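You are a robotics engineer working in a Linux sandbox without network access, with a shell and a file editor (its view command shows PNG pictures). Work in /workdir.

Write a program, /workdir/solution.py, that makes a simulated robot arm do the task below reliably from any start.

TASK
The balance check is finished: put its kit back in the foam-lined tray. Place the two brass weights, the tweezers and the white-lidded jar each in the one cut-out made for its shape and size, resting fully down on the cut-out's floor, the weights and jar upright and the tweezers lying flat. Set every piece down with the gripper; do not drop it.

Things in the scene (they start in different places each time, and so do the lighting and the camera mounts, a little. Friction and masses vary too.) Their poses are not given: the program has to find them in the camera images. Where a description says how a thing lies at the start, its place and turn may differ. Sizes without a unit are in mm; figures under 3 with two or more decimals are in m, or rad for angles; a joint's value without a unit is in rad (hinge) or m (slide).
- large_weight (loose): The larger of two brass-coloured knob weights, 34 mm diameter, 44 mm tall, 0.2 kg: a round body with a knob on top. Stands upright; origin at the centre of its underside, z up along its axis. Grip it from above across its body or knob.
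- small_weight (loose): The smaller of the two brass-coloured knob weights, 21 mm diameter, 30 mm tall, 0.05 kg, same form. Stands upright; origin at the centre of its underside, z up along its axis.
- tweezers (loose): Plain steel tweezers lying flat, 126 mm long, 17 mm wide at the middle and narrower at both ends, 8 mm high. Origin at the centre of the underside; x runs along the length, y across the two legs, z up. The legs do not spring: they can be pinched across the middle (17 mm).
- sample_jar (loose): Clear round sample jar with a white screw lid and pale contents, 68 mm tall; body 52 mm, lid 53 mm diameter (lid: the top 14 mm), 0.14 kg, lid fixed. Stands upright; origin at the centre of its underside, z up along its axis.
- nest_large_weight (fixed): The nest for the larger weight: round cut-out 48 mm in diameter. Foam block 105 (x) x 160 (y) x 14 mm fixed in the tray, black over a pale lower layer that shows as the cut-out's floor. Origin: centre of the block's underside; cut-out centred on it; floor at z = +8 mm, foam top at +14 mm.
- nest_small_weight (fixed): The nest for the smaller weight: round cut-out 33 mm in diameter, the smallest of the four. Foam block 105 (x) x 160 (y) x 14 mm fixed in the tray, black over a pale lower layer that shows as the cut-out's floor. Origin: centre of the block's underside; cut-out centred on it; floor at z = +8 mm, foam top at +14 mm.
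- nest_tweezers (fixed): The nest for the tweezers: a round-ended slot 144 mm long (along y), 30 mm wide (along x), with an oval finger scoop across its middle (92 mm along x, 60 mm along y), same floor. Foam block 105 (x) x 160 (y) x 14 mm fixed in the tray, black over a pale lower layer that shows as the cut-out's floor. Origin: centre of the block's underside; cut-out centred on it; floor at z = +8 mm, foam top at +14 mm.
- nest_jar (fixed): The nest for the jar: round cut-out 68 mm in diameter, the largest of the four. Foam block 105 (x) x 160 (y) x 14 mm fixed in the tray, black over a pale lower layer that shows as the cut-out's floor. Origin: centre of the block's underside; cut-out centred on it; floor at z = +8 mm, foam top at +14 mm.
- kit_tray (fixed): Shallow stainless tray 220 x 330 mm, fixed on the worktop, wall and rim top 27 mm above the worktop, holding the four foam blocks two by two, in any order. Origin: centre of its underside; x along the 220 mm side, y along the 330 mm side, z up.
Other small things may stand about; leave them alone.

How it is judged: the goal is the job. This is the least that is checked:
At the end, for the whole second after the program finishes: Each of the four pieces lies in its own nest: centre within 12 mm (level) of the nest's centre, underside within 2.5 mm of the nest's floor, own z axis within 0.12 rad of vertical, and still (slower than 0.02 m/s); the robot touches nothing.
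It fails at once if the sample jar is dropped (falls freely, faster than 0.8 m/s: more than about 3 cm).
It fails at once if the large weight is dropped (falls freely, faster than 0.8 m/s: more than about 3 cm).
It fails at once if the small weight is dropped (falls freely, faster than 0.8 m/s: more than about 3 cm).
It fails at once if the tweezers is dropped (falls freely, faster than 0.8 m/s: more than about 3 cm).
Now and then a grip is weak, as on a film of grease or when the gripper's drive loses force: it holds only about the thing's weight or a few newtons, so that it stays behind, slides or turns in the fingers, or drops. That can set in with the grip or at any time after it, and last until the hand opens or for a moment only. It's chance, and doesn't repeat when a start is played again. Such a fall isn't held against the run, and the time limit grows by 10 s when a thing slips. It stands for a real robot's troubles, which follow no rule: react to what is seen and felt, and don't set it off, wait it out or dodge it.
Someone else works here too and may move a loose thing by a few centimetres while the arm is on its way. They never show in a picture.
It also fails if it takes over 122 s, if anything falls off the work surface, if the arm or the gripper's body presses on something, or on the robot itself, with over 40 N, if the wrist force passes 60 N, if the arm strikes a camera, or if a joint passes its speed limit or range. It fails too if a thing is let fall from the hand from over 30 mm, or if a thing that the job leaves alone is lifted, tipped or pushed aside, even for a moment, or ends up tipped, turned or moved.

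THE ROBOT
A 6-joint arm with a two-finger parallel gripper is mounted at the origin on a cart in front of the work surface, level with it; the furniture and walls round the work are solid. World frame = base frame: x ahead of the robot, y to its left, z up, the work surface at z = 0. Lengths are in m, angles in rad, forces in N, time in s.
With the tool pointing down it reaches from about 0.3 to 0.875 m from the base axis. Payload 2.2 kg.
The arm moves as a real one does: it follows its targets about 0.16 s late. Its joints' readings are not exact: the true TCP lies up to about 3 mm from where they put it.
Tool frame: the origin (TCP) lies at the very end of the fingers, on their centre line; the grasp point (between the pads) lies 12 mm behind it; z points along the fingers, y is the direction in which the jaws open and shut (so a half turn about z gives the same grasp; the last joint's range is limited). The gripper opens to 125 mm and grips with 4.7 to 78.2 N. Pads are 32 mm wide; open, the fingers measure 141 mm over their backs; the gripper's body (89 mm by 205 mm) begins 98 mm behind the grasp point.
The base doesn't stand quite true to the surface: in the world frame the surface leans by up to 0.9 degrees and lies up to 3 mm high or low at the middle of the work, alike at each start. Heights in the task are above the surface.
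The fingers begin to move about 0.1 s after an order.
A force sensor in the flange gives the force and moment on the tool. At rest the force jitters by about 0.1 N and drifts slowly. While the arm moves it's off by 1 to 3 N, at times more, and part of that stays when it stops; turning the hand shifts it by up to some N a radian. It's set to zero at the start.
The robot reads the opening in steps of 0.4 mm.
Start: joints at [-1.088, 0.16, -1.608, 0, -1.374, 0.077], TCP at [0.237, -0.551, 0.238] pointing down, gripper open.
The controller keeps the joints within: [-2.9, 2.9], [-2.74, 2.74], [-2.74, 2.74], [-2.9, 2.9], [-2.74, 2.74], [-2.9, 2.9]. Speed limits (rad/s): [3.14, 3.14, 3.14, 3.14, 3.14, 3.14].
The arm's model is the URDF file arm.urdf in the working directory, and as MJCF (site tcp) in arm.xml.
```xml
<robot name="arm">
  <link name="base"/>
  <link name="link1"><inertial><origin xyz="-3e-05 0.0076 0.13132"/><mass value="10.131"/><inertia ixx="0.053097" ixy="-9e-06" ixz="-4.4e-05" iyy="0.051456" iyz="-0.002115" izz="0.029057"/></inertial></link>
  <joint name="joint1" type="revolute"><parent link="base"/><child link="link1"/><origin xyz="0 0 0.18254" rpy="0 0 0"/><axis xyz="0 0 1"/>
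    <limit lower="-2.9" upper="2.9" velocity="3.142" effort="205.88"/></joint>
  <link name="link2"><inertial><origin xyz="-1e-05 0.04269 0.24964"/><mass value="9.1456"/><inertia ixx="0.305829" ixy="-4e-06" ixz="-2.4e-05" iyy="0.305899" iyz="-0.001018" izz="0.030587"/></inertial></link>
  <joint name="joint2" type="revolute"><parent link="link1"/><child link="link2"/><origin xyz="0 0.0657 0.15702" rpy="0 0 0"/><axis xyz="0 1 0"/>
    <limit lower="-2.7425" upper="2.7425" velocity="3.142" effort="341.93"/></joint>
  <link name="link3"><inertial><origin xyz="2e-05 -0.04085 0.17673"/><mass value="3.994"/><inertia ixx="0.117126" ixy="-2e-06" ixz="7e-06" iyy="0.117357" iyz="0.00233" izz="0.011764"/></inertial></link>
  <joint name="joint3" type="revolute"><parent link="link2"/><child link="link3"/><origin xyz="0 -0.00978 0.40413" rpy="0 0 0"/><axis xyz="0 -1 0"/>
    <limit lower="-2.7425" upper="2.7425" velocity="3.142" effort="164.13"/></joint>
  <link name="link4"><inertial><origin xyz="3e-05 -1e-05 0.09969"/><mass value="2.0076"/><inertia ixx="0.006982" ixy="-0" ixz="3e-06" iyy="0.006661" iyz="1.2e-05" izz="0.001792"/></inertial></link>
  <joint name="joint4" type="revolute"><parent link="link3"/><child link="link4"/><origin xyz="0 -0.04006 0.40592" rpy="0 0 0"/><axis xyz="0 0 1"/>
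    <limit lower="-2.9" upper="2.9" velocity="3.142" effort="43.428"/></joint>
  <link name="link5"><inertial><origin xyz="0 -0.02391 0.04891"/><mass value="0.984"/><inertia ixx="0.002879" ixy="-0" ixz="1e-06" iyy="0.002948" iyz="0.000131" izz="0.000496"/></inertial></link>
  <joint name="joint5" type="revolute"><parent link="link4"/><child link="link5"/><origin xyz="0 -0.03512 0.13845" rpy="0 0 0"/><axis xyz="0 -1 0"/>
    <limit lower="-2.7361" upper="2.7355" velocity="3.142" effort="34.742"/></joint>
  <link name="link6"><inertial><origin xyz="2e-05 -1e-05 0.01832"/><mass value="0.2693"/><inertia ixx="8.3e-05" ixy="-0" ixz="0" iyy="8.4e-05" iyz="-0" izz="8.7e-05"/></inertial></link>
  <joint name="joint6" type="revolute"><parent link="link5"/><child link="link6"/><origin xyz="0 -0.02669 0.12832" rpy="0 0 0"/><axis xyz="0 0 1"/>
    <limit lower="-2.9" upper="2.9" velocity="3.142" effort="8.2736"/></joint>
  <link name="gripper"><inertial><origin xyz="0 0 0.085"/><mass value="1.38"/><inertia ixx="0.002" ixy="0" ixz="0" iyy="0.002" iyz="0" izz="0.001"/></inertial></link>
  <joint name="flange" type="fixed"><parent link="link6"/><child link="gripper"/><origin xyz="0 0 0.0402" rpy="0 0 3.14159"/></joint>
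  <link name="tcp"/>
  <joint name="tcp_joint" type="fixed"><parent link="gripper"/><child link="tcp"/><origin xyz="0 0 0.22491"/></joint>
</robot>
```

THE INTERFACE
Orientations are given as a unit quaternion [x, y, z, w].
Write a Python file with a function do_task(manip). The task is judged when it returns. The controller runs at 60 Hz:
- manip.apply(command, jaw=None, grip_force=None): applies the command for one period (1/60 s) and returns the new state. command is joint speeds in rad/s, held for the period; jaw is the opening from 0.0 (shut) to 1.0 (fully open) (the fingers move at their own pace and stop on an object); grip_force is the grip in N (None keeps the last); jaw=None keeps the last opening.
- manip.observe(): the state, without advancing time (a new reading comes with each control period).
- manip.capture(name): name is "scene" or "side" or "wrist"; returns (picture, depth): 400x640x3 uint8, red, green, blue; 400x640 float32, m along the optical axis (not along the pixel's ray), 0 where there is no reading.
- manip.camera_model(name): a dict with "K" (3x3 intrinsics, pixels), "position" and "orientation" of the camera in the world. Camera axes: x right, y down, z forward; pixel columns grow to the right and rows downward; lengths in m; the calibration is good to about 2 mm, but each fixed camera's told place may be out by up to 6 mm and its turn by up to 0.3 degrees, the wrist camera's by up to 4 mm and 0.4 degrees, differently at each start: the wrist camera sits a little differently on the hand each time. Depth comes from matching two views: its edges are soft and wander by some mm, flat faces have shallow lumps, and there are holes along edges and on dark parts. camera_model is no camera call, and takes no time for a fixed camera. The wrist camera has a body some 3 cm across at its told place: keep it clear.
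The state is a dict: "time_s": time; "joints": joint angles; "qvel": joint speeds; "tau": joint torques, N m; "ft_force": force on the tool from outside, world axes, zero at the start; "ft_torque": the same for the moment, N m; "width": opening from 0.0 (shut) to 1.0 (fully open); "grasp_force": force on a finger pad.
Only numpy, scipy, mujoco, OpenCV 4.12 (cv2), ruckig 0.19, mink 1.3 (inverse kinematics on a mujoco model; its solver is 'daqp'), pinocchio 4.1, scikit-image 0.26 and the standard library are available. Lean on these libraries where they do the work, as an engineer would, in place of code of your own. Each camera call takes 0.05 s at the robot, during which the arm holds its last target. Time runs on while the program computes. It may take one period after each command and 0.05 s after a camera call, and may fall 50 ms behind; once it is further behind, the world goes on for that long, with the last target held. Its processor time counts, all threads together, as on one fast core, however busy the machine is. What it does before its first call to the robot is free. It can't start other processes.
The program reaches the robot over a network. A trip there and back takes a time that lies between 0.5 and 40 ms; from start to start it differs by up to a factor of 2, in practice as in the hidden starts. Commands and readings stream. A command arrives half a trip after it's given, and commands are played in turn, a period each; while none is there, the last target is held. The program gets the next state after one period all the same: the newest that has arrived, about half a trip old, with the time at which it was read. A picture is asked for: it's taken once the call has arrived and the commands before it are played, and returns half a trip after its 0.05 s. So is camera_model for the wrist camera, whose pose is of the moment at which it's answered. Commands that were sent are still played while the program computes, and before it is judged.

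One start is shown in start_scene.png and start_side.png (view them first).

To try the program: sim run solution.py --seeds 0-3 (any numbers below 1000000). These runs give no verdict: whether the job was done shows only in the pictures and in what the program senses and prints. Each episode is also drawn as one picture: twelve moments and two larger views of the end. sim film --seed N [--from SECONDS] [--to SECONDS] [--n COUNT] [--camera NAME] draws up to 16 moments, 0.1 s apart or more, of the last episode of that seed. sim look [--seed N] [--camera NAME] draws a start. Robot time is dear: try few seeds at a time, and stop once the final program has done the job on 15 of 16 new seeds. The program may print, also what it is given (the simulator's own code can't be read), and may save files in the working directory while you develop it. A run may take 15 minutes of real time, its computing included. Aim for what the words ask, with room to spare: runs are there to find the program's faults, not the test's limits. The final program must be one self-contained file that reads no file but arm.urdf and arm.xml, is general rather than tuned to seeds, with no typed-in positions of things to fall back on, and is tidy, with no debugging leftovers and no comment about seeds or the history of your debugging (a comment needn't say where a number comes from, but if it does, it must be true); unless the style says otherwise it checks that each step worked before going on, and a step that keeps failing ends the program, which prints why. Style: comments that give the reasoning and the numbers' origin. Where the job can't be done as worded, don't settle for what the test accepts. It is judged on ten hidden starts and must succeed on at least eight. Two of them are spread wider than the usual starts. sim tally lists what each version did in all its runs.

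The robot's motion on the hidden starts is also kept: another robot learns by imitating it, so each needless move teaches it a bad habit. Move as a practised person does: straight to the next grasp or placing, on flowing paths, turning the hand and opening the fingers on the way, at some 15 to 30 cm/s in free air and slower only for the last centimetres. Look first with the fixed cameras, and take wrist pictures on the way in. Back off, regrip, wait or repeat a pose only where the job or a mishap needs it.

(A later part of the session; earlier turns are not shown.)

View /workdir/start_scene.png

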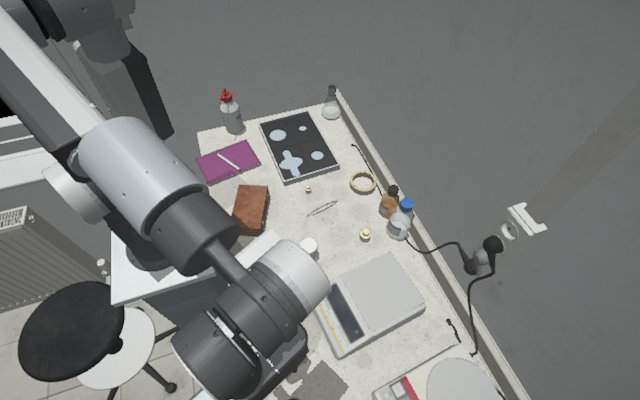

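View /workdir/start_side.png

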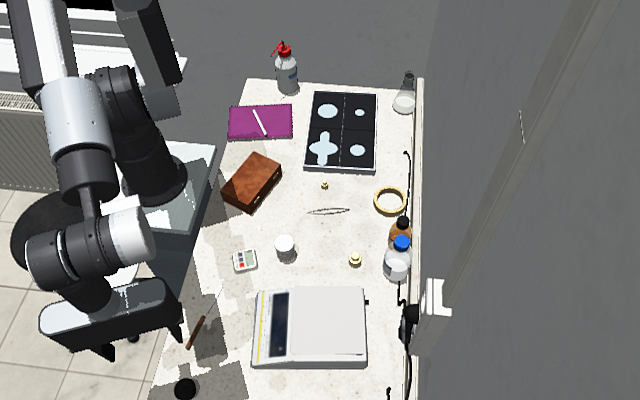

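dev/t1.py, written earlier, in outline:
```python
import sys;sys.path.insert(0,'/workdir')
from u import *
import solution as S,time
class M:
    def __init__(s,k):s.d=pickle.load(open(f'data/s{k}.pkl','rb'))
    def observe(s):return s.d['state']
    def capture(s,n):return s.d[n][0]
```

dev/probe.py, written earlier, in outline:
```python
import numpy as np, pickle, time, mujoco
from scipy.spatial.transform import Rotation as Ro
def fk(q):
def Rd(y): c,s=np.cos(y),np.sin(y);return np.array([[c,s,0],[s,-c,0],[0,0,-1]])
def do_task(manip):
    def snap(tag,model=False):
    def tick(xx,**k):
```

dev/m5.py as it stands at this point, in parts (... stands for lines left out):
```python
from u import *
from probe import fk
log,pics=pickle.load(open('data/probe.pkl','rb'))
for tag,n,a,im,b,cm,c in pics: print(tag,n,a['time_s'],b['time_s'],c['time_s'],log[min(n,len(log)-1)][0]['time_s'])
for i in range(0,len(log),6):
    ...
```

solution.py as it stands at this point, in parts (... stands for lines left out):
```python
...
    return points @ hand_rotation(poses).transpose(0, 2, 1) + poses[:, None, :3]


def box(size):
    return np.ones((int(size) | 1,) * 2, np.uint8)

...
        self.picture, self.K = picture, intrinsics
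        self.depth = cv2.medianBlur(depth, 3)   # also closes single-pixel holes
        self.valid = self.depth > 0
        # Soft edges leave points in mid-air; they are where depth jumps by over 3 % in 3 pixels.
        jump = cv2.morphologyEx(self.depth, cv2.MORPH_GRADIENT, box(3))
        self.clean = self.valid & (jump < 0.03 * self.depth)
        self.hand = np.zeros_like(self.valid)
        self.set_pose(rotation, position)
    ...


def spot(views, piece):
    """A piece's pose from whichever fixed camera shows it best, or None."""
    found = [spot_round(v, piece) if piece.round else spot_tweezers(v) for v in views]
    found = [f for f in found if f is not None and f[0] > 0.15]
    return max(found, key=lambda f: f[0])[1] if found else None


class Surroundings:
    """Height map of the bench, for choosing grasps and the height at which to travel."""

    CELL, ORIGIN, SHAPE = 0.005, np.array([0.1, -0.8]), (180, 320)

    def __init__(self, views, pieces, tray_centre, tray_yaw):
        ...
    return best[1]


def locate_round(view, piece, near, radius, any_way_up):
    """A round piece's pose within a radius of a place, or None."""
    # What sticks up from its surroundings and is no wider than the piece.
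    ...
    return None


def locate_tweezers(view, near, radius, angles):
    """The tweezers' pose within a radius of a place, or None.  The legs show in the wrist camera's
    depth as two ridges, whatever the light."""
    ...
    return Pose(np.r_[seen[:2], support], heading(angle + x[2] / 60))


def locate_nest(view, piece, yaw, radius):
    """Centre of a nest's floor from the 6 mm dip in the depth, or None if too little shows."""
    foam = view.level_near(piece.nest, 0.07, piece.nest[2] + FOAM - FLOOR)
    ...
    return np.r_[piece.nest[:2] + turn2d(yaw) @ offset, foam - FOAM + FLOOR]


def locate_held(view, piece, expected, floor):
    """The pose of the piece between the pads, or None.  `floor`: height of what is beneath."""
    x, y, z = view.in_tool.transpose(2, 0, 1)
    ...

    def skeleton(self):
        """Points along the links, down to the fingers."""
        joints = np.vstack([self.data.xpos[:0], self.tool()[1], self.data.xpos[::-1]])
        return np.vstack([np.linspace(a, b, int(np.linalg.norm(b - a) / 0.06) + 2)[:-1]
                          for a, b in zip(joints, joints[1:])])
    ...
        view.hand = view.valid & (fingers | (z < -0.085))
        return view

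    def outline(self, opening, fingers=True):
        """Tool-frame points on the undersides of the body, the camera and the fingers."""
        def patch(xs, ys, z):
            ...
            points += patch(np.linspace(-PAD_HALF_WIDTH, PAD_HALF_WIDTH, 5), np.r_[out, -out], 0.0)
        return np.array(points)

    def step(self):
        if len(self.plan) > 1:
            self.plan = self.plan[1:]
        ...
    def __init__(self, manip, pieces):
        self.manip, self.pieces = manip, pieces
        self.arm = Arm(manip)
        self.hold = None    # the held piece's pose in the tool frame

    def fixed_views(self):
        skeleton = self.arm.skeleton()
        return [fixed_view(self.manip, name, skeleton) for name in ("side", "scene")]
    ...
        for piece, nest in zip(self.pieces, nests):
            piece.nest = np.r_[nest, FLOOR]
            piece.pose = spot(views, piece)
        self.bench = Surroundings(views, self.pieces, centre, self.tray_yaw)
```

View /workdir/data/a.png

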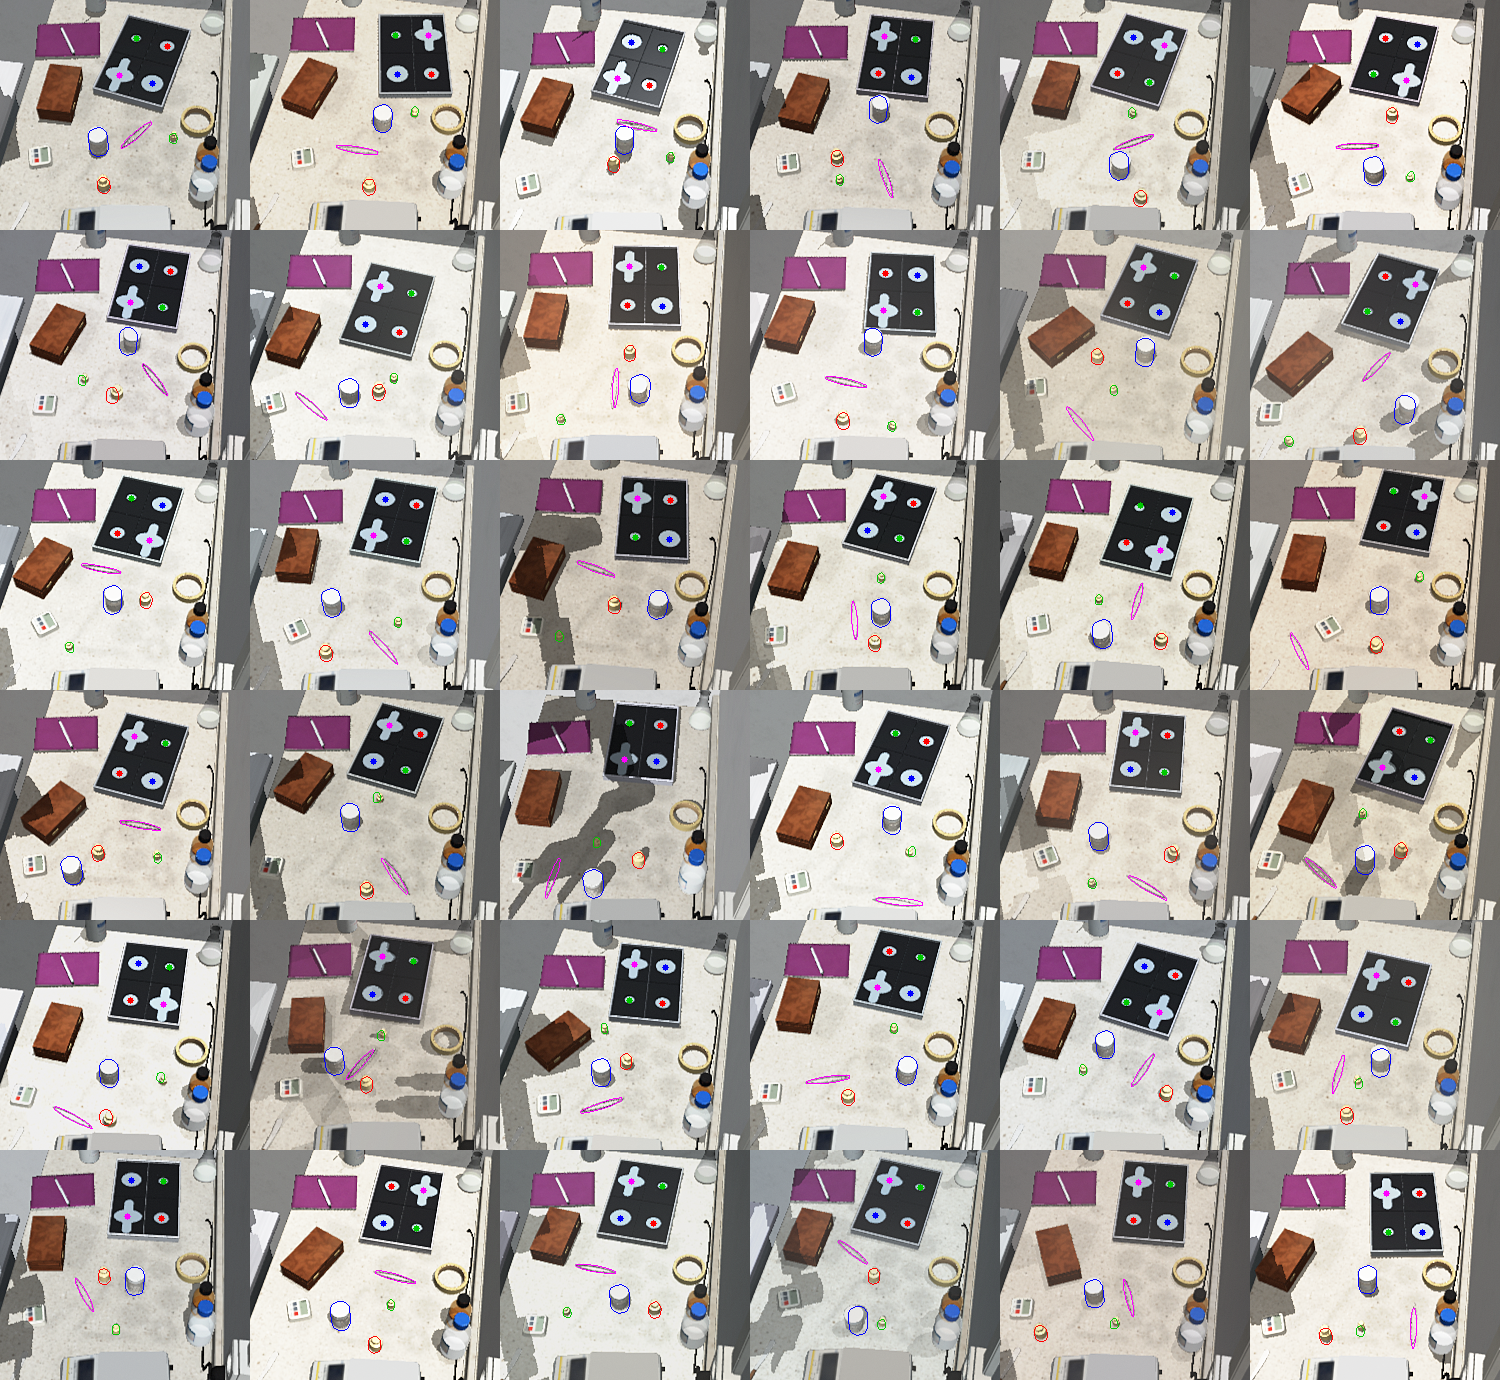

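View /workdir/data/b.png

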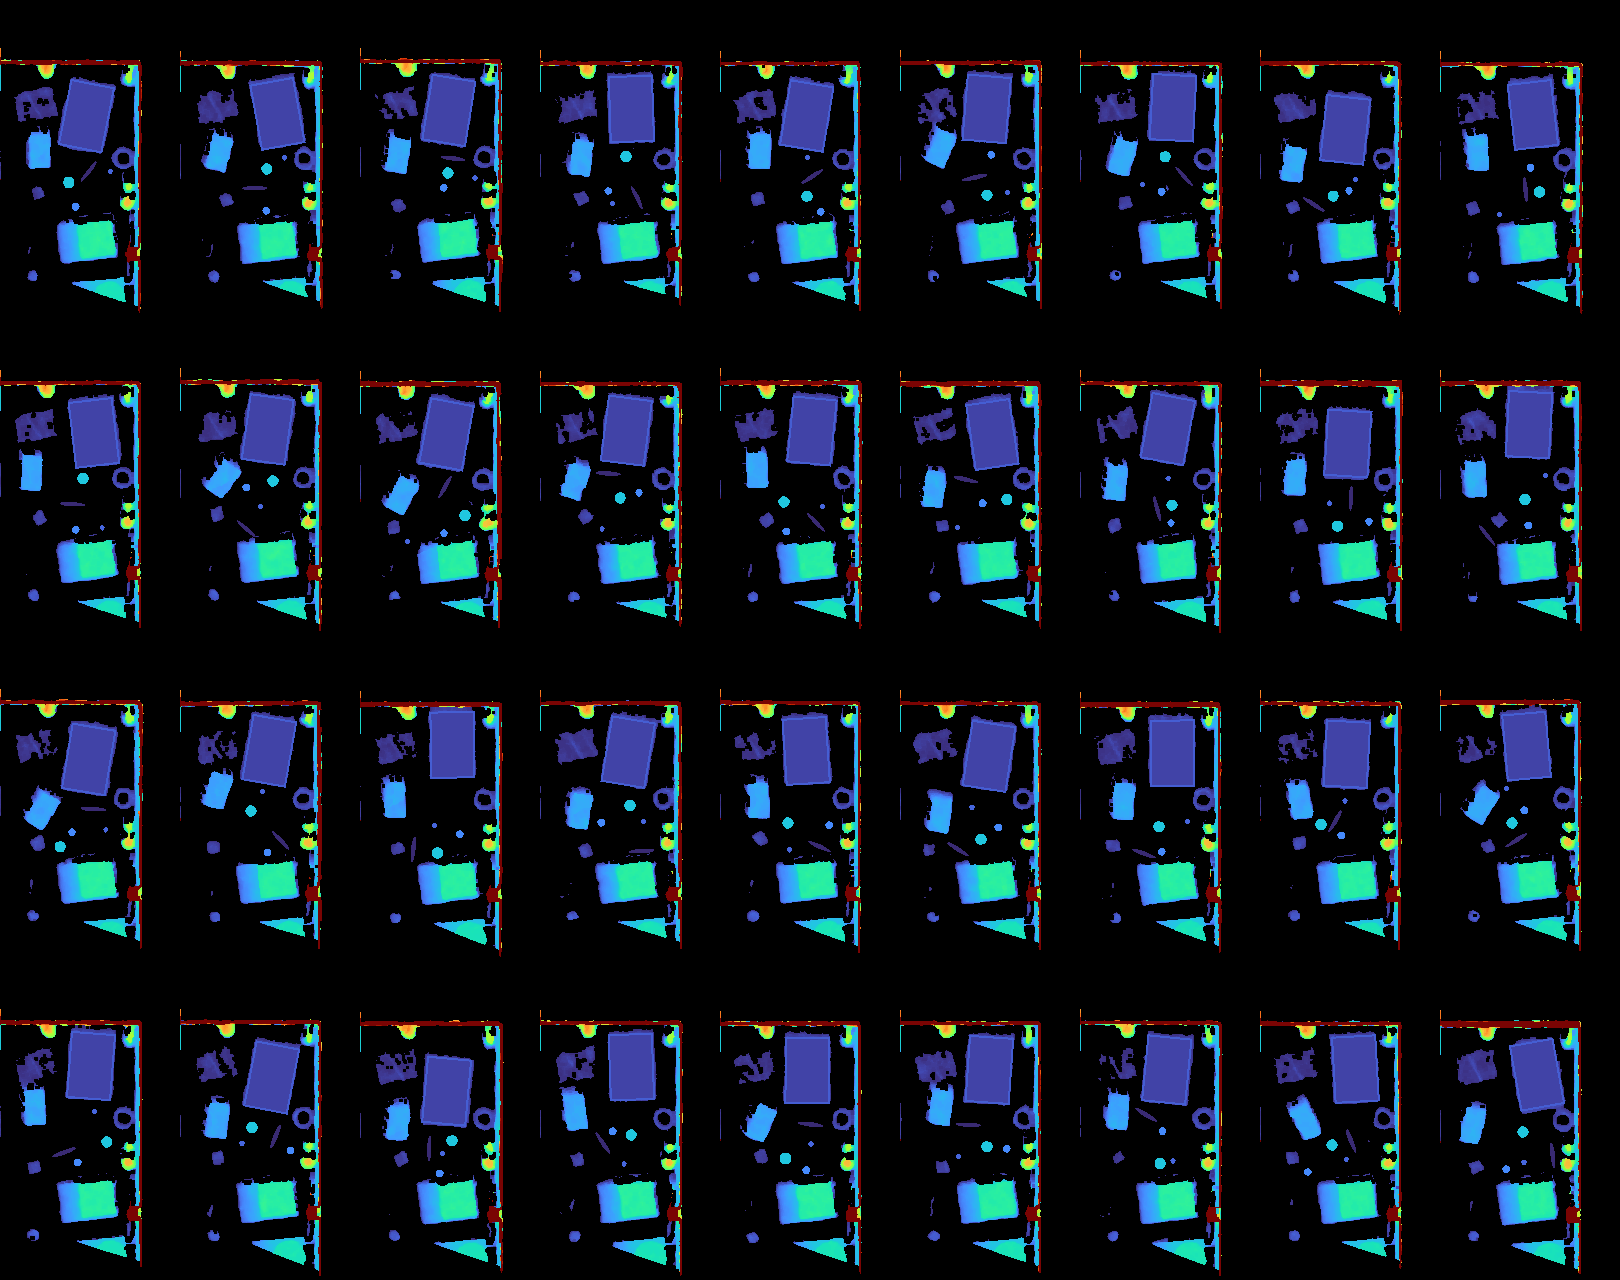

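```bash
cd /workdir; python - <<'E'
s=open('solution.py').read()
s=s.replace('''        # Soft edges leave points in mid-air; they are where depth jumps by over 3 % in 3 pixels.
''','''        # Soft edges leave points in mid-air; they are where the depth jumps within 3 pixels.
''').replace("(jump < 0.03 * self.depth)","(jump < np.minimum(0.03 * self.depth, 0.02))")
s=s.replace('''    """A piece's pose from whichever fixed camera shows it best, or None."""
    found = [spot_round(v, piece) if piece.round else spot_tweezers(v) for v in views]
    found = [f for f in found if f is not None and f[0] > 0.15]
    return max(found, key=lambda f: f[0])[1] if found else None
''','''    """A piece's pose from whichever fixed camera shows it best, or None."""
    best = (0.2, None)      # stains and shadows score up to about this
    for view in views:
        found = spot_round(view, piece) if piece.round else spot_tweezers(view)
        if found is not None and found[0] > best[0]:
            best = found
        if best[0] > 0.55:
            break
    return best[1]
''')
s=s.replace('''np.vstack([self.data.xpos[:0], self.tool()[1], self.data.xpos[::-1]])''','''np.vstack([self.tool()[1], self.data.xpos[::-1]])''')
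a=s.index("    def outline(self, opening");b=s.index("    def step(self):")
s=s[:a]+'''    def body_outline(self):
        """Tool-frame points on the undersides of the gripper's body, the camera and the wrist."""
        half_x, half_y = BODY_HALF
        # The body is entered 1 cm low, since thin tall things read short in the depth.
        body = lattice(np.linspace(-half_x, half_x, 7), np.linspace(-half_y, half_y, 15),
                       [0.010 - BODY_BEHIND_TCP])
        camera = self.mount + lattice([-0.02, 0, 0.02], [-0.02, 0, 0.02], [0.025])
        wrist = lattice([-0.07, 0, 0.07], [-0.07, 0, 0.07], [-0.26, -0.33, -0.40, -0.46])
        return np.vstack([body, camera, wrist])

'''+s[b:]
s=s.replace('''def box(size):''','''def lattice(xs, ys, zs):
    return np.stack(np.meshgrid(xs, ys, zs), -1).reshape(-1, 3)


def fingertips(opening):
    """Tool-frame points on the ends of the fingers."""
    out = opening / 2 + np.array([0, FINGER_THICKNESS])
    return lattice(np.linspace(-PAD_HALF_WIDTH, PAD_HALF_WIDTH, 5), np.r_[out, -out], [0.0])


def box(size):''')
s+='''
    def order(self):
        """The order of work with the least travel.  Carrying over the jar means carrying high, and
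        the tweezers, which can be gripped only one way, wait until their neighbours are gone."""
        seen = [p for p in self.pieces if p.pose is not None]

        def cost(order):
            total, hand = 0.0, self.arm.pose[:3]
            places = {p: p.pose.base for p in seen}
            for piece in order:
                start = places.pop(piece)
                total += np.linalg.norm(start - hand)
                route = np.linspace(start, piece.nest, 20)
                for other, place in places.items():
                    gaps = np.linalg.norm((route - place)[:, :2], axis=1) - other.width / 2
                    if gaps.min() < 0.04:
                        total += 4 * max(place[2] + other.height - RIM, 0)
                    if not piece.round and gaps[0] < 0.06:
                        total += 1.0
                hand = places[piece] = piece.nest
            return total

        return list(min(permutations(seen), key=cost)) + [p for p in self.pieces if p.pose is None]

    # Choosing hand poses

    def roomiest(self, piece, options, outlines):
        """The hand pose that takes least turning while each outline has 2 cm of room."""
        options = np.array(options)
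        # The last joint turns by the difference between the hand's heading and the arm's.
        options = options[abs(options[:, 3] - np.arctan2(options[:, 1], options[:, 0])) < 2.55]
        cost = abs(options[:, 3] - self.arm.plan[-1, 3]) + 3 * abs(options[:, 4])
        gaps = [self.bench.clearance(options, points, piece) for points in outlines]
        for gap in gaps:
            cost += 150 * np.maximum(0.02 - gap, 0)
        best = np.argmin(cost)
        if gaps[0][best] < -0.008:      # further into something than the map can be wrong
            raise GiveUp(f"there is no room for the hand at the {piece.name}")
        return options[best]

    def turns(self, piece, direction):
        """Hand headings: any for a round piece, else those along a direction."""
        if piece.round:
            return self.arm.plan[-1, 3] + np.arange(-16, 17) * np.pi / 16
        return direction + np.arange(-2, 3) * np.pi

    def grasp_pose(self, piece, yaw, pitch):
        """Hand pose on a piece.  Pitching the hand swings its body clear of a tall neighbour; the
        lower corner of the pads then takes the fingertips' place."""
        if not piece.round:
            along = np.arctan2(piece.pose.axis[1], piece.pose.axis[0])
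            yaw += (along - yaw + np.pi / 2) % np.pi - np.pi / 2
        pose = np.r_[piece.pose.base + piece.pose.axis * piece.tip_height * piece.round, yaw, pitch]
        pose[2] = piece.pose.base[2] + piece.tip_height + PAD_HALF_WIDTH * abs(np.sin(pitch))
        pose[:3] -= heading(yaw) * 0.006 * np.sign(pitch)
        return pose

    def release_pose(self, piece, yaw, pitch):
        """Hand pose that has the held piece on its nest's floor."""
        pose = np.r_[piece.nest, yaw, pitch]
        pose[:3] -= hand_rotation(pose) @ self.hold.base
        return pose

    def righting_pitch(self, piece):
        """The pitch at which the held piece is upright or level.  A lean of under 0.1 rad is within
        the measurement's error, and the piece settles by itself from that."""
        x, _, z = self.hold.axis
        pitch = np.arctan2(-x, -z) if piece.round else np.arctan(-z / x)
        return pitch if abs(pitch) > 0.1 else 0.0

    # Moving

    def travel(self, goal, piece, points, leave=0.0, gate=0.0, opening=None):
        """Plan an arch to a pose: up, across and down, overlapping as far as the height map allows.
        The hand stays over its start until it is above `leave`, and above `gate` until it is over
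        the goal.  What is left of an earlier move across flows into this one."""
        arm = self.arm
        start = arm.pose.copy()
        arm.plan[:, 2] = start[2]
        change = (goal - arm.plan[-1]) * (1, 1, 0, 1, 1)
        shares = level_stroke(change)
        route = superposed(arm.plan, change, shares)
        need = self.bench.lowest_safe(route, np.vstack([arm.body_outline(), points]), piece)
        need = np.clip(need, 0, 0.25)       # what is higher is a wall, and cannot be passed over
        lever = (1, 1, 0, 0.1, 0.1)         # turning moves the body's ends, 0.1 m out
        gone = np.linalg.norm((route - route[0]) * lever, axis=1)
        left = np.linalg.norm((route - route[-1]) * lever, axis=1)
        need = np.maximum(need, np.where(gone < left, leave, gate))
        need[(gone < 0.002) | (left < 0.003)] = -np.inf
        top = max(start[2], goal[2], leave, need.max() + (ROUNDING if left[0] > 0.06 else 0))

        up, down = stroke(top - start[2], CLIMB, 0.8), stroke(top - goal[2], SINK, 0.45)
        rising = start[2] + (top - start[2]) * np.r_[0, up]
        delay = next(d for d in range(len(up) + 1)
                     if np.all(padded(rising, d + len(need))[d:] >= need - 1e-6))
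        need = np.r_[np.full(delay, -np.inf), need]
        sinking = (goal[2] - top) * np.r_[0, down]
        begin = next(b for b in range(int(0.7 * len(up)), len(up) + len(need) + 1)
                     if np.all(padded(rising, len(need)) + padded(np.r_[np.zeros(b), sinking], len(need))
                               >= need - 1e-6))
        arm.add(change, shares, delay)
        arm.add(vertical(top - start[2]), up)
        arm.add(vertical(goal[2] - top), down, begin)

    def approach(self, piece, goal, points, leave, headroom, aim, watch=None):
        """Go to a goal, correcting it from two wrist pictures: one on the way in and one at the
        gate, `headroom` above the goal.  `aim(view)` gives the goal anew, or None.  Returns with the
        last descent still to be played."""
        arm = self.arm

        def left():
            return np.linalg.norm(arm.plan[-1, :2] - arm.pose[:2])

        def steer(goal):
            """Blend a small correction in; plan afresh for a large one.  True if it was small."""
            change = goal - arm.plan[-1]
            size = np.linalg.norm(change * (1, 1, 1, 0.05, 0.05))
            if size < 0.008 or (size < 0.02 and left() > 0.04):
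                arm.add(change, stroke(size, SINK, 0.6))
                return True
            self.travel(goal, piece, points(), gate=goal[2] + headroom)
            return False

        self.travel(goal, piece, points(), leave, goal[2] + headroom)
        if left() > 0.10:
            arm.play(lambda: left() < 0.055, watch)
            goal = aim(arm.look())
            if goal is not None:
                steer(goal)
        for _ in range(4):
            arm.play(lambda: left() < 0.004 and arm.pose[2] < arm.plan[-1, 2] + headroom + 0.002, watch)
            goal = aim(arm.look())
            if goal is None:
                break
            if steer(goal):
                return
        arm.halt()
        raise Mishap(f"no steady sight of the {piece.name}" + ("'s nest" if self.hold else ""))

    def hover(self, place, piece=None):
        """Bring the wrist camera over a place and take a picture."""
        arm = self.arm
        goal = np.r_[place[:2], LOOK_HEIGHT, arm.pose[3], 0.0]
        tips = fingertips(max(arm.jaw, arm.opening))
        goal[2] = np.clip(self.bench.lowest_safe(goal[None], np.vstack([arm.body_outline(), tips]),
                                                 None)[0], LOOK_HEIGHT, 0.25)
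        self.travel(goal, piece, tips, leave=min(arm.pose[2] + 0.05, LOOK_HEIGHT))
        arm.play()
        arm.wait(0.15)
        return arm.look()

    # Seeing

    def locate(self, view, piece, near, radius, any_way=False):
        if piece.round:
            return locate_round(view, piece, near, radius, any_way)
        level = view.level_near(near, 0.06, near[2])
        near = np.r_[near[:2], near[2] if level is None else level]
        if not any_way:     # first try the cheap search, about the expected turn
            along = np.arctan2(piece.pose.axis[1], piece.pose.axis[0])
            pose = locate_tweezers(view, near, 0.02, along + np.radians([-8, -4, 0, 4, 8]))
            if pose is not None:
                return pose
        return locate_tweezers(view, near, radius, np.radians(np.arange(0, 180, 5)))

    def in_nest(self, piece):
        """The cut-outs leave 6 to 8 mm round a piece; one on the foam's edge is higher or leans."""
        offset = piece.pose.base - piece.nest
        along_slot = piece.round or abs(piece.pose.axis @ heading(self.tray_yaw)) < 0.2
        return (np.linalg.norm(offset[:2]) < 0.009 and abs(offset[2]) < 0.003 and along_slot
                and piece.tilt(piece.pose) < 0.1)

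    def search(self, piece):
        """Find a piece that is not where it was thought to be: from where the hand is, from higher
        up, with the fixed cameras, and at last from over each place where the work has been."""
        arm = self.arm

        def sight(view):
            return self.locate(view, piece, view.tool_position * (1, 1, 0), 0.22, any_way=True)

        def lookouts():
            yield arm.pose[:2]
            pose = spot(self.fixed_views(), piece)
            if pose is not None:
                yield pose.base
            yield from sorted(self.lookouts, key=lambda p: np.linalg.norm(p[:2] - arm.pose[:2]))

        pose = sight(arm.look())
        for place in lookouts() if pose is None else ():
            arm.jaw = MAX_OPENING if arm.pose[2] > 0.1 else arm.jaw
            pose = sight(self.hover(place))
            if pose is not None:
                break
        if pose is None:
            raise GiveUp(f"the {piece.name} cannot be found")
        piece.pose = pose

    # The steps

    def pick(self, piece):
        arm = self.arm
        # 11 mm a side covers the aim's error; the tweezers' narrower gap also fits their scoop.
        opening = piece.width + (0.022 if piece.round else 0.016)

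        def choose():
            along = np.arctan2(piece.pose.axis[1], piece.pose.axis[0])
            pitches = [0.0] if piece.round else [0.0, 0.25, -0.25, 0.45, -0.45]
            options = [self.grasp_pose(piece, yaw, pitch)
                       for yaw in self.turns(piece, along) for pitch in pitches]
            return self.roomiest(piece, options, [arm.body_outline(), fingertips(opening)])

        def aim(view):
            pose = self.locate(view, piece, piece.pose.base, 0.08)
            if pose is None:
                return None
            moved = np.linalg.norm(pose.base - piece.pose.base) > 0.018
            piece.pose = pose
            return choose() if moved else self.grasp_pose(piece, *arm.plan[-1, 3:])

        def set_fingers():      # once they are clear of what they have just let go of
            if arm.tool()[1][2] > leave - 0.005:
                arm.jaw = opening

        leave = max([p.pose.base[2] + p.height + 0.004 for p in self.pieces if p.pose is not None
                     and np.linalg.norm(p.pose.base[:2] - arm.pose[:2]) < 0.03 and p is not piece],
                    default=0.0)
        headroom = max(piece.height - piece.tip_height + 0.012, 0.025)
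        self.approach(piece, choose(), lambda: fingertips(max(opening, arm.jaw * (leave > 0))),
                      leave, headroom, aim, set_fingers)
        arm.jaw = opening
        bottom = arm.plan[-1, :3].copy()

        def touched():
            return arm.push()[2] > TOUCH_FORCE + 2

        arm.wait(2.0, lambda: touched() or np.linalg.norm(arm.tool()[1] - bottom) < 0.0025)
        if touched():
            arm.yield_to_contact()
            arm.add(vertical(0.001), stroke(0.001, SINK, 0.6))
            arm.wait(0.15)
            if arm.tool()[1][2] > bottom[2] + 0.005:
                raise Mishap(f"the fingers met something on the way to the {piece.name}")

        arm.jaw = 0.0
        gripped = arm.wait(0.8, lambda: arm.state["grasp_force"] > 0.7 * GRIP_FORCE)
        if not gripped or abs(arm.opening - piece.width) > 0.004:
            raise Mishap(f"no firm grip on the {piece.name}")
        rotation, position = arm.tool()
        self.hold = piece.pose.moved(rotation.T, -rotation.T @ position)
        # Closing has centred and squared the piece between the pads.
        self.hold.base[1] = self.hold.axis[1] = 0
        self.hold.axis /= np.linalg.norm(self.hold.axis)

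    def see_hold(self, view, piece):
        """Measure how the piece sits in the fingers, which shows a slide or a turn."""
        rotation, position = view.tool_rotation, view.tool_position
        pose = locate_held(view, piece, self.hold.moved(rotation, position), piece.nest[2] + FOAM - FLOOR)
        if pose is not None:
            self.hold = pose.moved(rotation.T, -rotation.T @ position)
        return pose is not None

    def see_nest(self, view, piece):
        nest = locate_nest(view, piece, self.tray_yaw, 0.02)
        if nest is None:
            return False
        shift = nest - piece.nest
        for other in self.pieces:   # the fixed cameras' error is much the same all over the tray
            if other is piece or other not in self.nests_seen:
                other.nest = other.nest + shift
        self.nests_seen.add(piece)
        return True

    def place(self, piece):
        arm = self.arm
        width = arm.opening

        def load():
            rotation = hand_rotation(arm.pose)
            hull = piece.hull(self.hold.moved(rotation, 0)) @ rotation
            return np.vstack([hull, fingertips(width)])

        def aim(view):
            self.see_hold(view, piece)
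            self.see_nest(view, piece)
            if piece not in self.nests_seen:
                return None
            return self.release_pose(piece, arm.plan[-1, 3], self.righting_pitch(piece)) + vertical(0.002)

        def feel_grip():
            if arm.opening < width - 0.003:
                arm.halt()
                raise Mishap(f"the {piece.name} slipped")

        options = [self.release_pose(piece, yaw, self.righting_pitch(piece))
                   for yaw in self.turns(piece, self.tray_yaw + np.pi / 2)]
        goal = self.roomiest(piece, options, [arm.body_outline()]) + vertical(0.002)
        # Straight up until the fingers are past the piece's top, so that one which stays behind is
        # not swept over.
        leave = piece.pose.base[2] + piece.height + 0.004
        self.approach(piece, goal, load, leave, FOAM - FLOOR + 0.012, aim, feel_grip)

        # The descent ends 2 mm short; creep on from there until the floor is felt.
        floor = arm.plan[-1, 2] - 0.002
        arm.add(vertical(-0.007), stroke(0.007, CREEP, 0.3), max(len(arm.plan) - 12, 0))
        arm.play(lambda: arm.push()[2] > TOUCH_FORCE, feel_grip)
        arm.yield_to_contact()
        if arm.tool()[1][2] > floor + 0.0035:
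            arm.wait(0.1)
            raise Mishap(f"the {piece.name} stopped short of its nest's floor")

        rotation, position = arm.tool()
        piece.pose, self.hold = self.hold.moved(rotation, position), None
        arm.jaw = width + 0.014
        if not arm.wait(1.0, lambda: arm.opening > width + 0.008):
            raise GiveUp("the fingers do not open")
        view = arm.look()
        piece.pose = self.locate(view, piece, piece.nest, 0.02)
        if piece.pose is None or not self.in_nest(piece):
            raise Mishap(f"the {piece.name} is not seen to sit in its nest")

    def recover(self, piece):
        """After a mishap: keep hold of a piece that is still in the hand, else open the fingers."""
        arm = self.arm
        arm.halt()
        if self.hold is not None:
            arm.wait(0.25)      # the fingers shut fully in this time if the piece is gone
            if arm.opening > 0.005:
                self.see_hold(arm.look(), piece)
                return
        self.hold = piece.pose = None
        arm.jaw = piece.width + 0.022
        arm.wait(0.6, lambda: arm.opening > arm.jaw - 0.003)

    def put_back(self, piece):
        for _ in range(ATTEMPTS):
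            try:
                if self.hold is None:
                    if piece.pose is None:
                        self.search(piece)
                    if self.in_nest(piece):
                        return
                    self.pick(piece)
                self.place(piece)
                return
            except Mishap as mishap:
                print(f"{self.arm.state['time_s']:.1f} s: {mishap}")
                self.recover(piece)
        raise GiveUp(f"the {piece.name} is not in its nest after {ATTEMPTS} attempts")

    def inspect(self):
        """Lift clear and look the tray over; returns the pieces that are seen out of place."""
        view = self.hover(self.arm.pose)
        astray = []
        for piece in self.pieces:
            pose = self.locate(view, piece, piece.nest, 0.03)
            if pose is not None:
                piece.pose = pose
                if not self.in_nest(piece):
                    astray.append(piece)
        return astray

    def run(self):
        self.survey()
        todo = self.order()
        for _ in range(3):
            for piece in todo:
                self.put_back(piece)
            todo = self.inspect()
            if not todo:
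                return
        raise GiveUp("still out of place: " + ", ".join(piece.name for piece in todo))


def do_task(manip):
    pieces = make_pieces()
    try:
        Job(manip, pieces).run()
        print("All four pieces are in their nests.")
    except (GiveUp, Mishap) as reason:
        print(f"Stopped: {reason}.")
'''
s=s.replace('''        self.hold = None    # the held piece's pose in the tool frame
''','''        self.hold = None    # the held piece's pose in the tool frame
        self.nests_seen = set()
''').replace('''        self.bench = Surroundings(views, self.pieces, centre, self.tray_yaw)
''','''        self.bench = Surroundings(views, self.pieces, centre, self.tray_yaw)
        self.lookouts = [centre] + [p.pose.base for p in self.pieces if p.pose is not None]
''').replace(", gate=0.0, opening=None)",", gate=0.0)")
open('solution.py','w').write(s)
E
cat > dev/tail.py <<'E'


# ---- development recorder
import pickle, time as _t, traceback
_LOG={'steps':[],'pics':[]}
class _Rec:
    def __init__(s,m):s.m=m
    def observe(s):return s.m.observe()
    def camera_model(s,n):
        r=s.m.camera_model(n);_LOG.setdefault('models',{})[n]=r;return r
    def capture(s,n):
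        r=s.m.capture(n)
        if n!='wrist':_LOG.setdefault(n,r)
        s.last=r;return r
    def apply(s,*a,**k):
        r=s.m.apply(*a,**k);A=_LOG['arm'];_LOG['steps'].append((r,A.pose.copy(),A.jaw,a[0]));return r
def _f(r):
    if isinstance(r,Pose):return f'{(r.base*1000).round(1)} ax {r.axis.round(2)}'
    if isinstance(r,np.ndarray):return str((r*1000).round(1))
    return str(r)
def _wrap(name):
    f=globals()[name]
    def g(*a,**k):
        t=_t.process_time();r=f(*a,**k);n=[x.name for x in a if isinstance(x,Piece)]
        print(f"   {_LOG['arm'].state['time_s']:.2f} #{len(_LOG['pics'])-1} {name} {n} {_f(r)} {1000*(_t.process_time()-t):.0f}ms");return r
    globals()[name]=g
for _n in ('locate_round','locate_tweezers','locate_nest','locate_held'):_wrap(_n)
_look=Arm.look
def _l(s):
    _LOG['arm']=s;v=_look(s)
    _LOG['pics'].append(dict(t=s.state['time_s'],pic=s.manip.last,K=s.K,R=v.tool_rotation,p=v.tool_position,mR=s.mount_rotation,m=s.mount,w=s.opening));return v
Arm.look=_l
_y=Arm.yield_to_contact
def _yy(s):
    print(f"   {s.state['time_s']:.2f} contact tcp {_f(s.tool()[1])} cmd {s.pose[2]*1000:.1f} end {s.plan[-1,2]*1000:.1f} push {s.push().round(1)}");_y(s)
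Arm.yield_to_contact=_yy
_pk=Job.pick
def _p(s,p):
    print(f"{s.arm.state['time_s']:.2f} PICK {p.name} {_f(p.pose)} nest {_f(p.nest)}");_pk(s,p)
    print(f"   {s.arm.state['time_s']:.2f} held {_f(s.hold)} w {s.arm.opening*1000:.1f} pose {s.arm.pose.round(4)}")
Job.pick=_p
_sh=Job.see_hold
def _s(s,v,p):
    r=_sh(s,v,p);print('      hold',_f(s.hold));return r
Job.see_hold=_s
_do=do_task
def do_task(manip):
    try:_do(_Rec(manip))
    except Exception:traceback.print_exc();print(traceback.format_exc())
    finally:
        _LOG.pop('arm',None);pickle.dump(_LOG,open('/workdir/data/run_%d.pkl'%_t.time_ns(),'wb'))
E
cat > dev/go.sh <<'E'
#!/bin/bash
# usage: go.sh seed [extra tail]
cd /workdir; cat solution.py dev/tail.py $2 > dev/rec.py
sim run dev/rec.py --seeds $1 | tee data/out_$1.txt; mv data/run_*.pkl data/r$1.pkl
E
chmod +x dev/go.sh
cat > dev/t2.py <<'E'
from t1 import *
from probe import fk
# offline: wrist detectors on the probe pictures, and planning on all starts
def mkview(pic,K,R,p,mR,m,w):
    class F:
        def observe(s):return dict(time_s=0,joints=np.zeros(6),width=w/.125)
        def capture(s,n):return pic
    A=S.Arm.__new__(S.Arm);A.manip=F();A.K=K;A.mount=m;A.mount_rotation=mR;A.tool=lambda j=None:(R,p);return A.look()
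if __name__=='__main__':
  J=S.Job(M(0),S.make_pieces());J.survey();A=J.arm
  log,pics=pickle.load(open('data/probe.pkl','rb'))
  for i in (3,4,7,8,9,10,11):
    tag,n,a,pic,b,cm,c=pics[i];p,R=fk(a['joints']+(b['joints']-a['joints'])/7);t=time.process_time();v=mkview(pic,A.K,R,p,A.mount_rotation,A.mount,b['width']*.125);print(i,'look',time.process_time()-t)
    for P in J.pieces:
        t=time.process_time();r=J.locate(v,P,P.pose.base,.08);t1=time.process_time();ne=S.locate_nest(v,P,J.tray_yaw,.02)
        print('  ',P.name,r and ((r.base*1000).round(1),r.axis.round(2)),round(t1-t,3),'nest',None if ne is None else (ne*1000).round(1),round(time.process_time()-t1,3))
  for k in range(36):
    J=S.Job(M(k),S.make_pieces());J.survey();o=[]
    for P in J.order():
        along=np.arctan2(P.pose.axis[1],P.pose.axis[0]);t=time.process_time()
        ops=[J.grasp_pose(P,y,pi) for y in J.turns(P,along) for pi in ([0] if P.round else [0,.25,-.25,.45,-.45])]
        ol=[J.arm.body_outline(),S.fingertips(P.width+(.022 if P.round else .016))]
        try:g=J.roomiest(P,ops,ol)
        except S.GiveUp as e:o.append(str(e));continue
        o.append(f'{P.name[:5]} {g[3]:5.2f} {g[4]:5.2f} '+' '.join('%3.0f'%(1000*J.bench.clearance(g[None],x,P)[0]) for x in ol)+' %2.0fms'%(1000*(time.process_time()-t)));J.arm.plan=g[None];P.pose=S.Pose(P.nest,P.pose.axis)
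    print(k,' | '.join(o))
E
python dev/t2.py
```

```text
3 look 0.01602173600000034
   large weight (array([ 4.785e+02, -2.317e+02,  1.000e-01]), array([ 0.03, -0.03,  1.  ])) 0.023 nest None 0.002
   small weight None 0.022 nest None 0.002
   jar (array([ 4.431e+02, -1.148e+02, -1.000e-01]), array([ 0., -0.,  1.])) 0.026 nest [570.5 122.7  11.1] 0.008
   tweezers (array([545.4, -63.4,   1.1]), array([0.6, 0.8, 0. ])) 0.024 nest [465.1 144.6  11. ] 0.014
4 look 0.012297133999999765
   large weight (array([ 4.786e+02, -2.339e+02,  1.000e-01]), array([0.04, 0.03, 1.  ])) 0.02 nest None 0.002
   small weight None 0.021 nest None 0.003
   jar (array([ 4.435e+02, -1.147e+02, -2.000e-01]), array([-0.,  0.,  1.])) 0.025 nest [570.7 123.4  11.1] 0.008
   tweezers (array([546.6, -61.9,   0.9]), array([0.6, 0.8, 0. ])) 0.023 nest [464.9 143.9  11. ] 0.014
7 look 0.008705320999999877
   large weight None 0.009 nest [601.6 282.4  10. ] 0.007
   small weight None 0.009 nest [496.2 302.9  10. ] 0.007
   jar None 0.012 nest [570.7 123.4   9.7] 0.008
   tweezers (array([546.6, -60.8,  -0.7]), array([0.58, 0.81, 0.  ])) 0.024 nest [464.9 143.9   9.6] 0.014
8 look 0.00885809400000026
   large weight None 0.009 nest [600.9 282.5  10.4] 0.007
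   small weight None 0.008 nest [496.2 302.9  10.3] 0.005
   jar None 0.023 nest [570.7 123.4  10.2] 0.007
   tweezers (array([ 5.465e+02, -6.180e+01, -3.000e-01]), array([0.59, 0.81, 0.  ])) 0.018 nest [465.5 143.1  10.1] 0.013
9 look 0.007484364999999826
   large weight (array([ 4.784e+02, -2.331e+02,  4.000e-01]), array([0.03, 0.01, 1.  ])) 0.019 nest None 0.003
   small weight None 0.007 nest None 0.002
   jar (array([ 4.435e+02, -1.150e+02,  1.000e-01]), array([ 0., -0.,  1.])) 0.027 nest None 0.002
   tweezers (array([545.3, -64.2,   1. ]), array([0.6, 0.8, 0. ])) 0.018 nest None 0.002
10 look 0.005962427000000048
   large weight None 0.008 nest None 0.001
   small weight (array([ 6.537e+02, -5.780e+01, -2.000e-01]), array([-0.  ,  0.01,  1.  ])) 0.014 nest None 0.001
   jar None 0.008 nest [570.7 123.4  10.9] 0.006
   tweezers (array([545.7, -63.4,   0.6]), array([0.6, 0.8, 0. ])) 0.02 nest None 0.013
11 look 0.009889574000000234
   large weight (array([ 479.2, -233.5,   -0.5]), array([0.01, 0.02, 1.  ])) 0.023 nest None 0.002
   small weight (array([ 6.533e+02, -5.580e+01,  5.000e-01]), array([-0.03, -0.06,  1.  ])) 0.028 nest None 0.003
   jar (array([ 443.8, -114.4,   -0.9]), array([0.01, 0.  , 1.  ])) 0.036 nest [570.7 123.4  10.9] 0.008
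   tweezers (array([ 5.47e+02, -6.25e+01,  5.00e-01]), array([0.6, 0.8, 0. ])) 0.021 nest None 0.002
0 large -1.17  0.00 123  52 22ms | small -1.17  0.00  28   2 17ms | jar -1.17  0.00 180  91 18ms | tweez -2.23  0.00  81  68 46ms
1 large -1.17  0.00  78  38 22ms | small -1.17  0.00  68  18 18ms | jar -1.17  0.00 126 150 21ms | tweez  0.00  0.00 188 100 51ms
2 jar -1.17  0.00 100  22 20ms | tweez -0.14  0.00 118  33 46ms | large -0.14  0.00 154 125 20ms | small -0.53  0.00  15  26 16ms
3 small -1.17  0.00 138  29 17ms | jar -1.17  0.00 138 132 19ms | large -1.17  0.00 170  62 22ms | tweez -1.12  0.00  25  96 45ms
4 jar -1.17  0.00  65  55 21ms | small -1.75  0.00 121  18 16ms | large -2.15  0.00  29  18 20ms | tweez -2.58  0.00  73  95 43ms
5 tweez  0.21  0.00 177  48 48ms | large  0.21  0.00 124  22 21ms | small  0.01  0.00  28  52 17ms | jar  0.01  0.00 138  97 17ms
6 small -1.17  0.00 194  54 17ms | jar -1.17  0.00 148 109 18ms | tweez -0.84  0.00  61  55 43ms | large -0.84  0.00 104 128 20ms
7 tweez -0.56  0.00 219  43 45ms | jar -0.56  0.00 179  22 20ms | large -0.56  0.00  98  15 20ms | small -0.56  0.00  95  38 16ms
8 small -1.17  0.00 213  32 16ms | large -1.17  0.00 116  64 18ms | jar -1.17  0.00  43  84 18ms | tweez -1.47  0.00  83 154 40ms
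9 small -0.38  0.00  28  33 15ms | jar -0.38  0.00 173 137 16ms | tweez -0.07  0.00 208  82 41ms | large -0.07  0.00 178  28 17ms
10 tweez -0.70  0.00 177  33 33ms | large -0.70  0.00 240  41 14ms | jar -0.70  0.00 131 132 13ms | small -0.70  0.00 141 128 13ms
11 small -1.17  0.00 216  32 13ms | tweez -2.09  0.00 107  61 34ms | jar -0.52  0.00  22  38 14ms | large -0.52  0.00  99  18 15ms
12 small -1.17  0.00 187  43 14ms | tweez -0.07  0.00 247  28 38ms | large -0.07  0.00  89  43 17ms | jar -0.07  0.00 184 154 16ms
13 large -1.17  0.00 170  35 25ms | small -0.77  0.00  33  36 20ms | tweez -0.77  0.00  46  73 50ms | jar -0.77  0.00 221 100 23ms
14 small -0.38  0.00 248  19 18ms | large -0.38  0.00 155  63 25ms | jar -0.38  0.00  52  74 23ms | tweez -0.21  0.00 252  36 45ms
15 large -1.17  0.00  38  34 20ms | small -1.17  0.00 138  44 15ms | jar -1.17  0.00  64 108 17ms | tweez -1.33  0.00 118 134 40ms
16 jar -1.17  0.00 136  48 18ms | tweez -1.61  0.00  72  69 41ms | large -0.23  0.00  22  44 20ms | small -0.23  0.00 236  88 17ms
17 tweez -0.91  0.00 269  36 37ms | small -0.32  0.00  68  19 14ms | jar -0.32  0.00 160  68 14ms | large -0.91  0.00  68  26 16ms
18 small -0.58  0.00  33  58 15ms | tweez -0.07  0.00 120  42 38ms | large -0.07  0.00 212  25 17ms | jar -0.07  0.00 277  42 16ms
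19 large -1.17  0.00  67  30 23ms | tweez -0.84  0.00  15  64 49ms | jar -0.84  0.00 199  92 18ms | small -1.62  0.00 156  18 17ms
20 tweez -1.68  0.00 183  18 43ms | large -1.68  0.00  18  78 21ms | jar -1.68  0.00 133  35 21ms | small -1.68  0.00 149 117 21ms
21 large -1.17  0.00 209  22 19ms | jar -1.17  0.00 121 145 16ms | tweez  0.07  0.00  53  30 41ms | small  0.07  0.00  43  67 16ms
22 tweez -0.42  0.00  41  46 44ms | jar -0.42  0.00 223  82 17ms | small -0.42  0.00 178  42 18ms | large -0.42  0.00  23  40 24ms
23 tweez -0.56  0.00 231  38 47ms | small -0.56  0.00 232  62 17ms | large -0.56  0.00  69  40 19ms | jar -0.56  0.00 138  80 18ms
24 tweez -0.35  0.00 216  28 42ms | jar -0.35  0.00 177  72 17ms | large -0.74  0.00  88  22 18ms | small -0.74  0.00  25  43 15ms
25 jar -1.17  0.00 191  34 21ms | small -1.17  0.00 145  22 17ms | large -1.17  0.00  92 108 19ms | tweez -2.09  0.00 135  88 43ms
26 jar -1.36  0.00 154  22 21ms | small -2.15  0.00 235  18 16ms | large -2.15  0.00 101 105 19ms | tweez -2.58  0.00 134  88 44ms
27 tweez  0.35  0.00 221  37 40ms | small  0.35  0.00 120  28 16ms | jar  0.15  0.00  29  65 16ms | large  0.15  0.00 174  62 18ms
28 jar -1.17  0.00 180  76 17ms | small -1.17  0.00 198  51 14ms | tweez -1.95  0.00  51  50 38ms | large -0.19  0.00  18  38 16ms
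29 large -1.36  0.00 117  19 22ms | jar -1.36  0.00  69 122 19ms | small -1.36  0.00 105  18 17ms | tweez -1.61  0.00 169  88 44ms
30 small -1.17  0.00  78  37 18ms | large -1.17  0.00 172  30 21ms | tweez -0.98  0.00 215  80 42ms | jar -0.98  0.00  99 140 18ms
31 large -1.17  0.00  66  38 20ms | jar -1.17  0.00 182 100 18ms | small -1.17  0.00  58  58 16ms | tweez -0.14  0.00 140  78 45ms
32 small -1.17  0.00 188  30 19ms | large -0.58  0.00  25  46 24ms | tweez -0.07  0.00 242  74 42ms | jar -0.07  0.00 148 131 17ms
33 small -1.17  0.00  33  18 17ms | tweez -0.56  0.00 244  32 42ms | large -0.56  0.00 175  98 20ms | jar -0.56  0.00 149  59 20ms
34 large -1.17  0.00 182  43 19ms | small -0.97  0.00  73  22 13ms | jar -0.97  0.00 164  59 15ms | tweez -1.19  0.00  57  53 38ms
35 large -1.17  0.00 171  51 19ms | jar -1.17  0.00 133 152 17ms | small -1.17  0.00  71  93 16ms | there is no room for the hand at the tweezers
```

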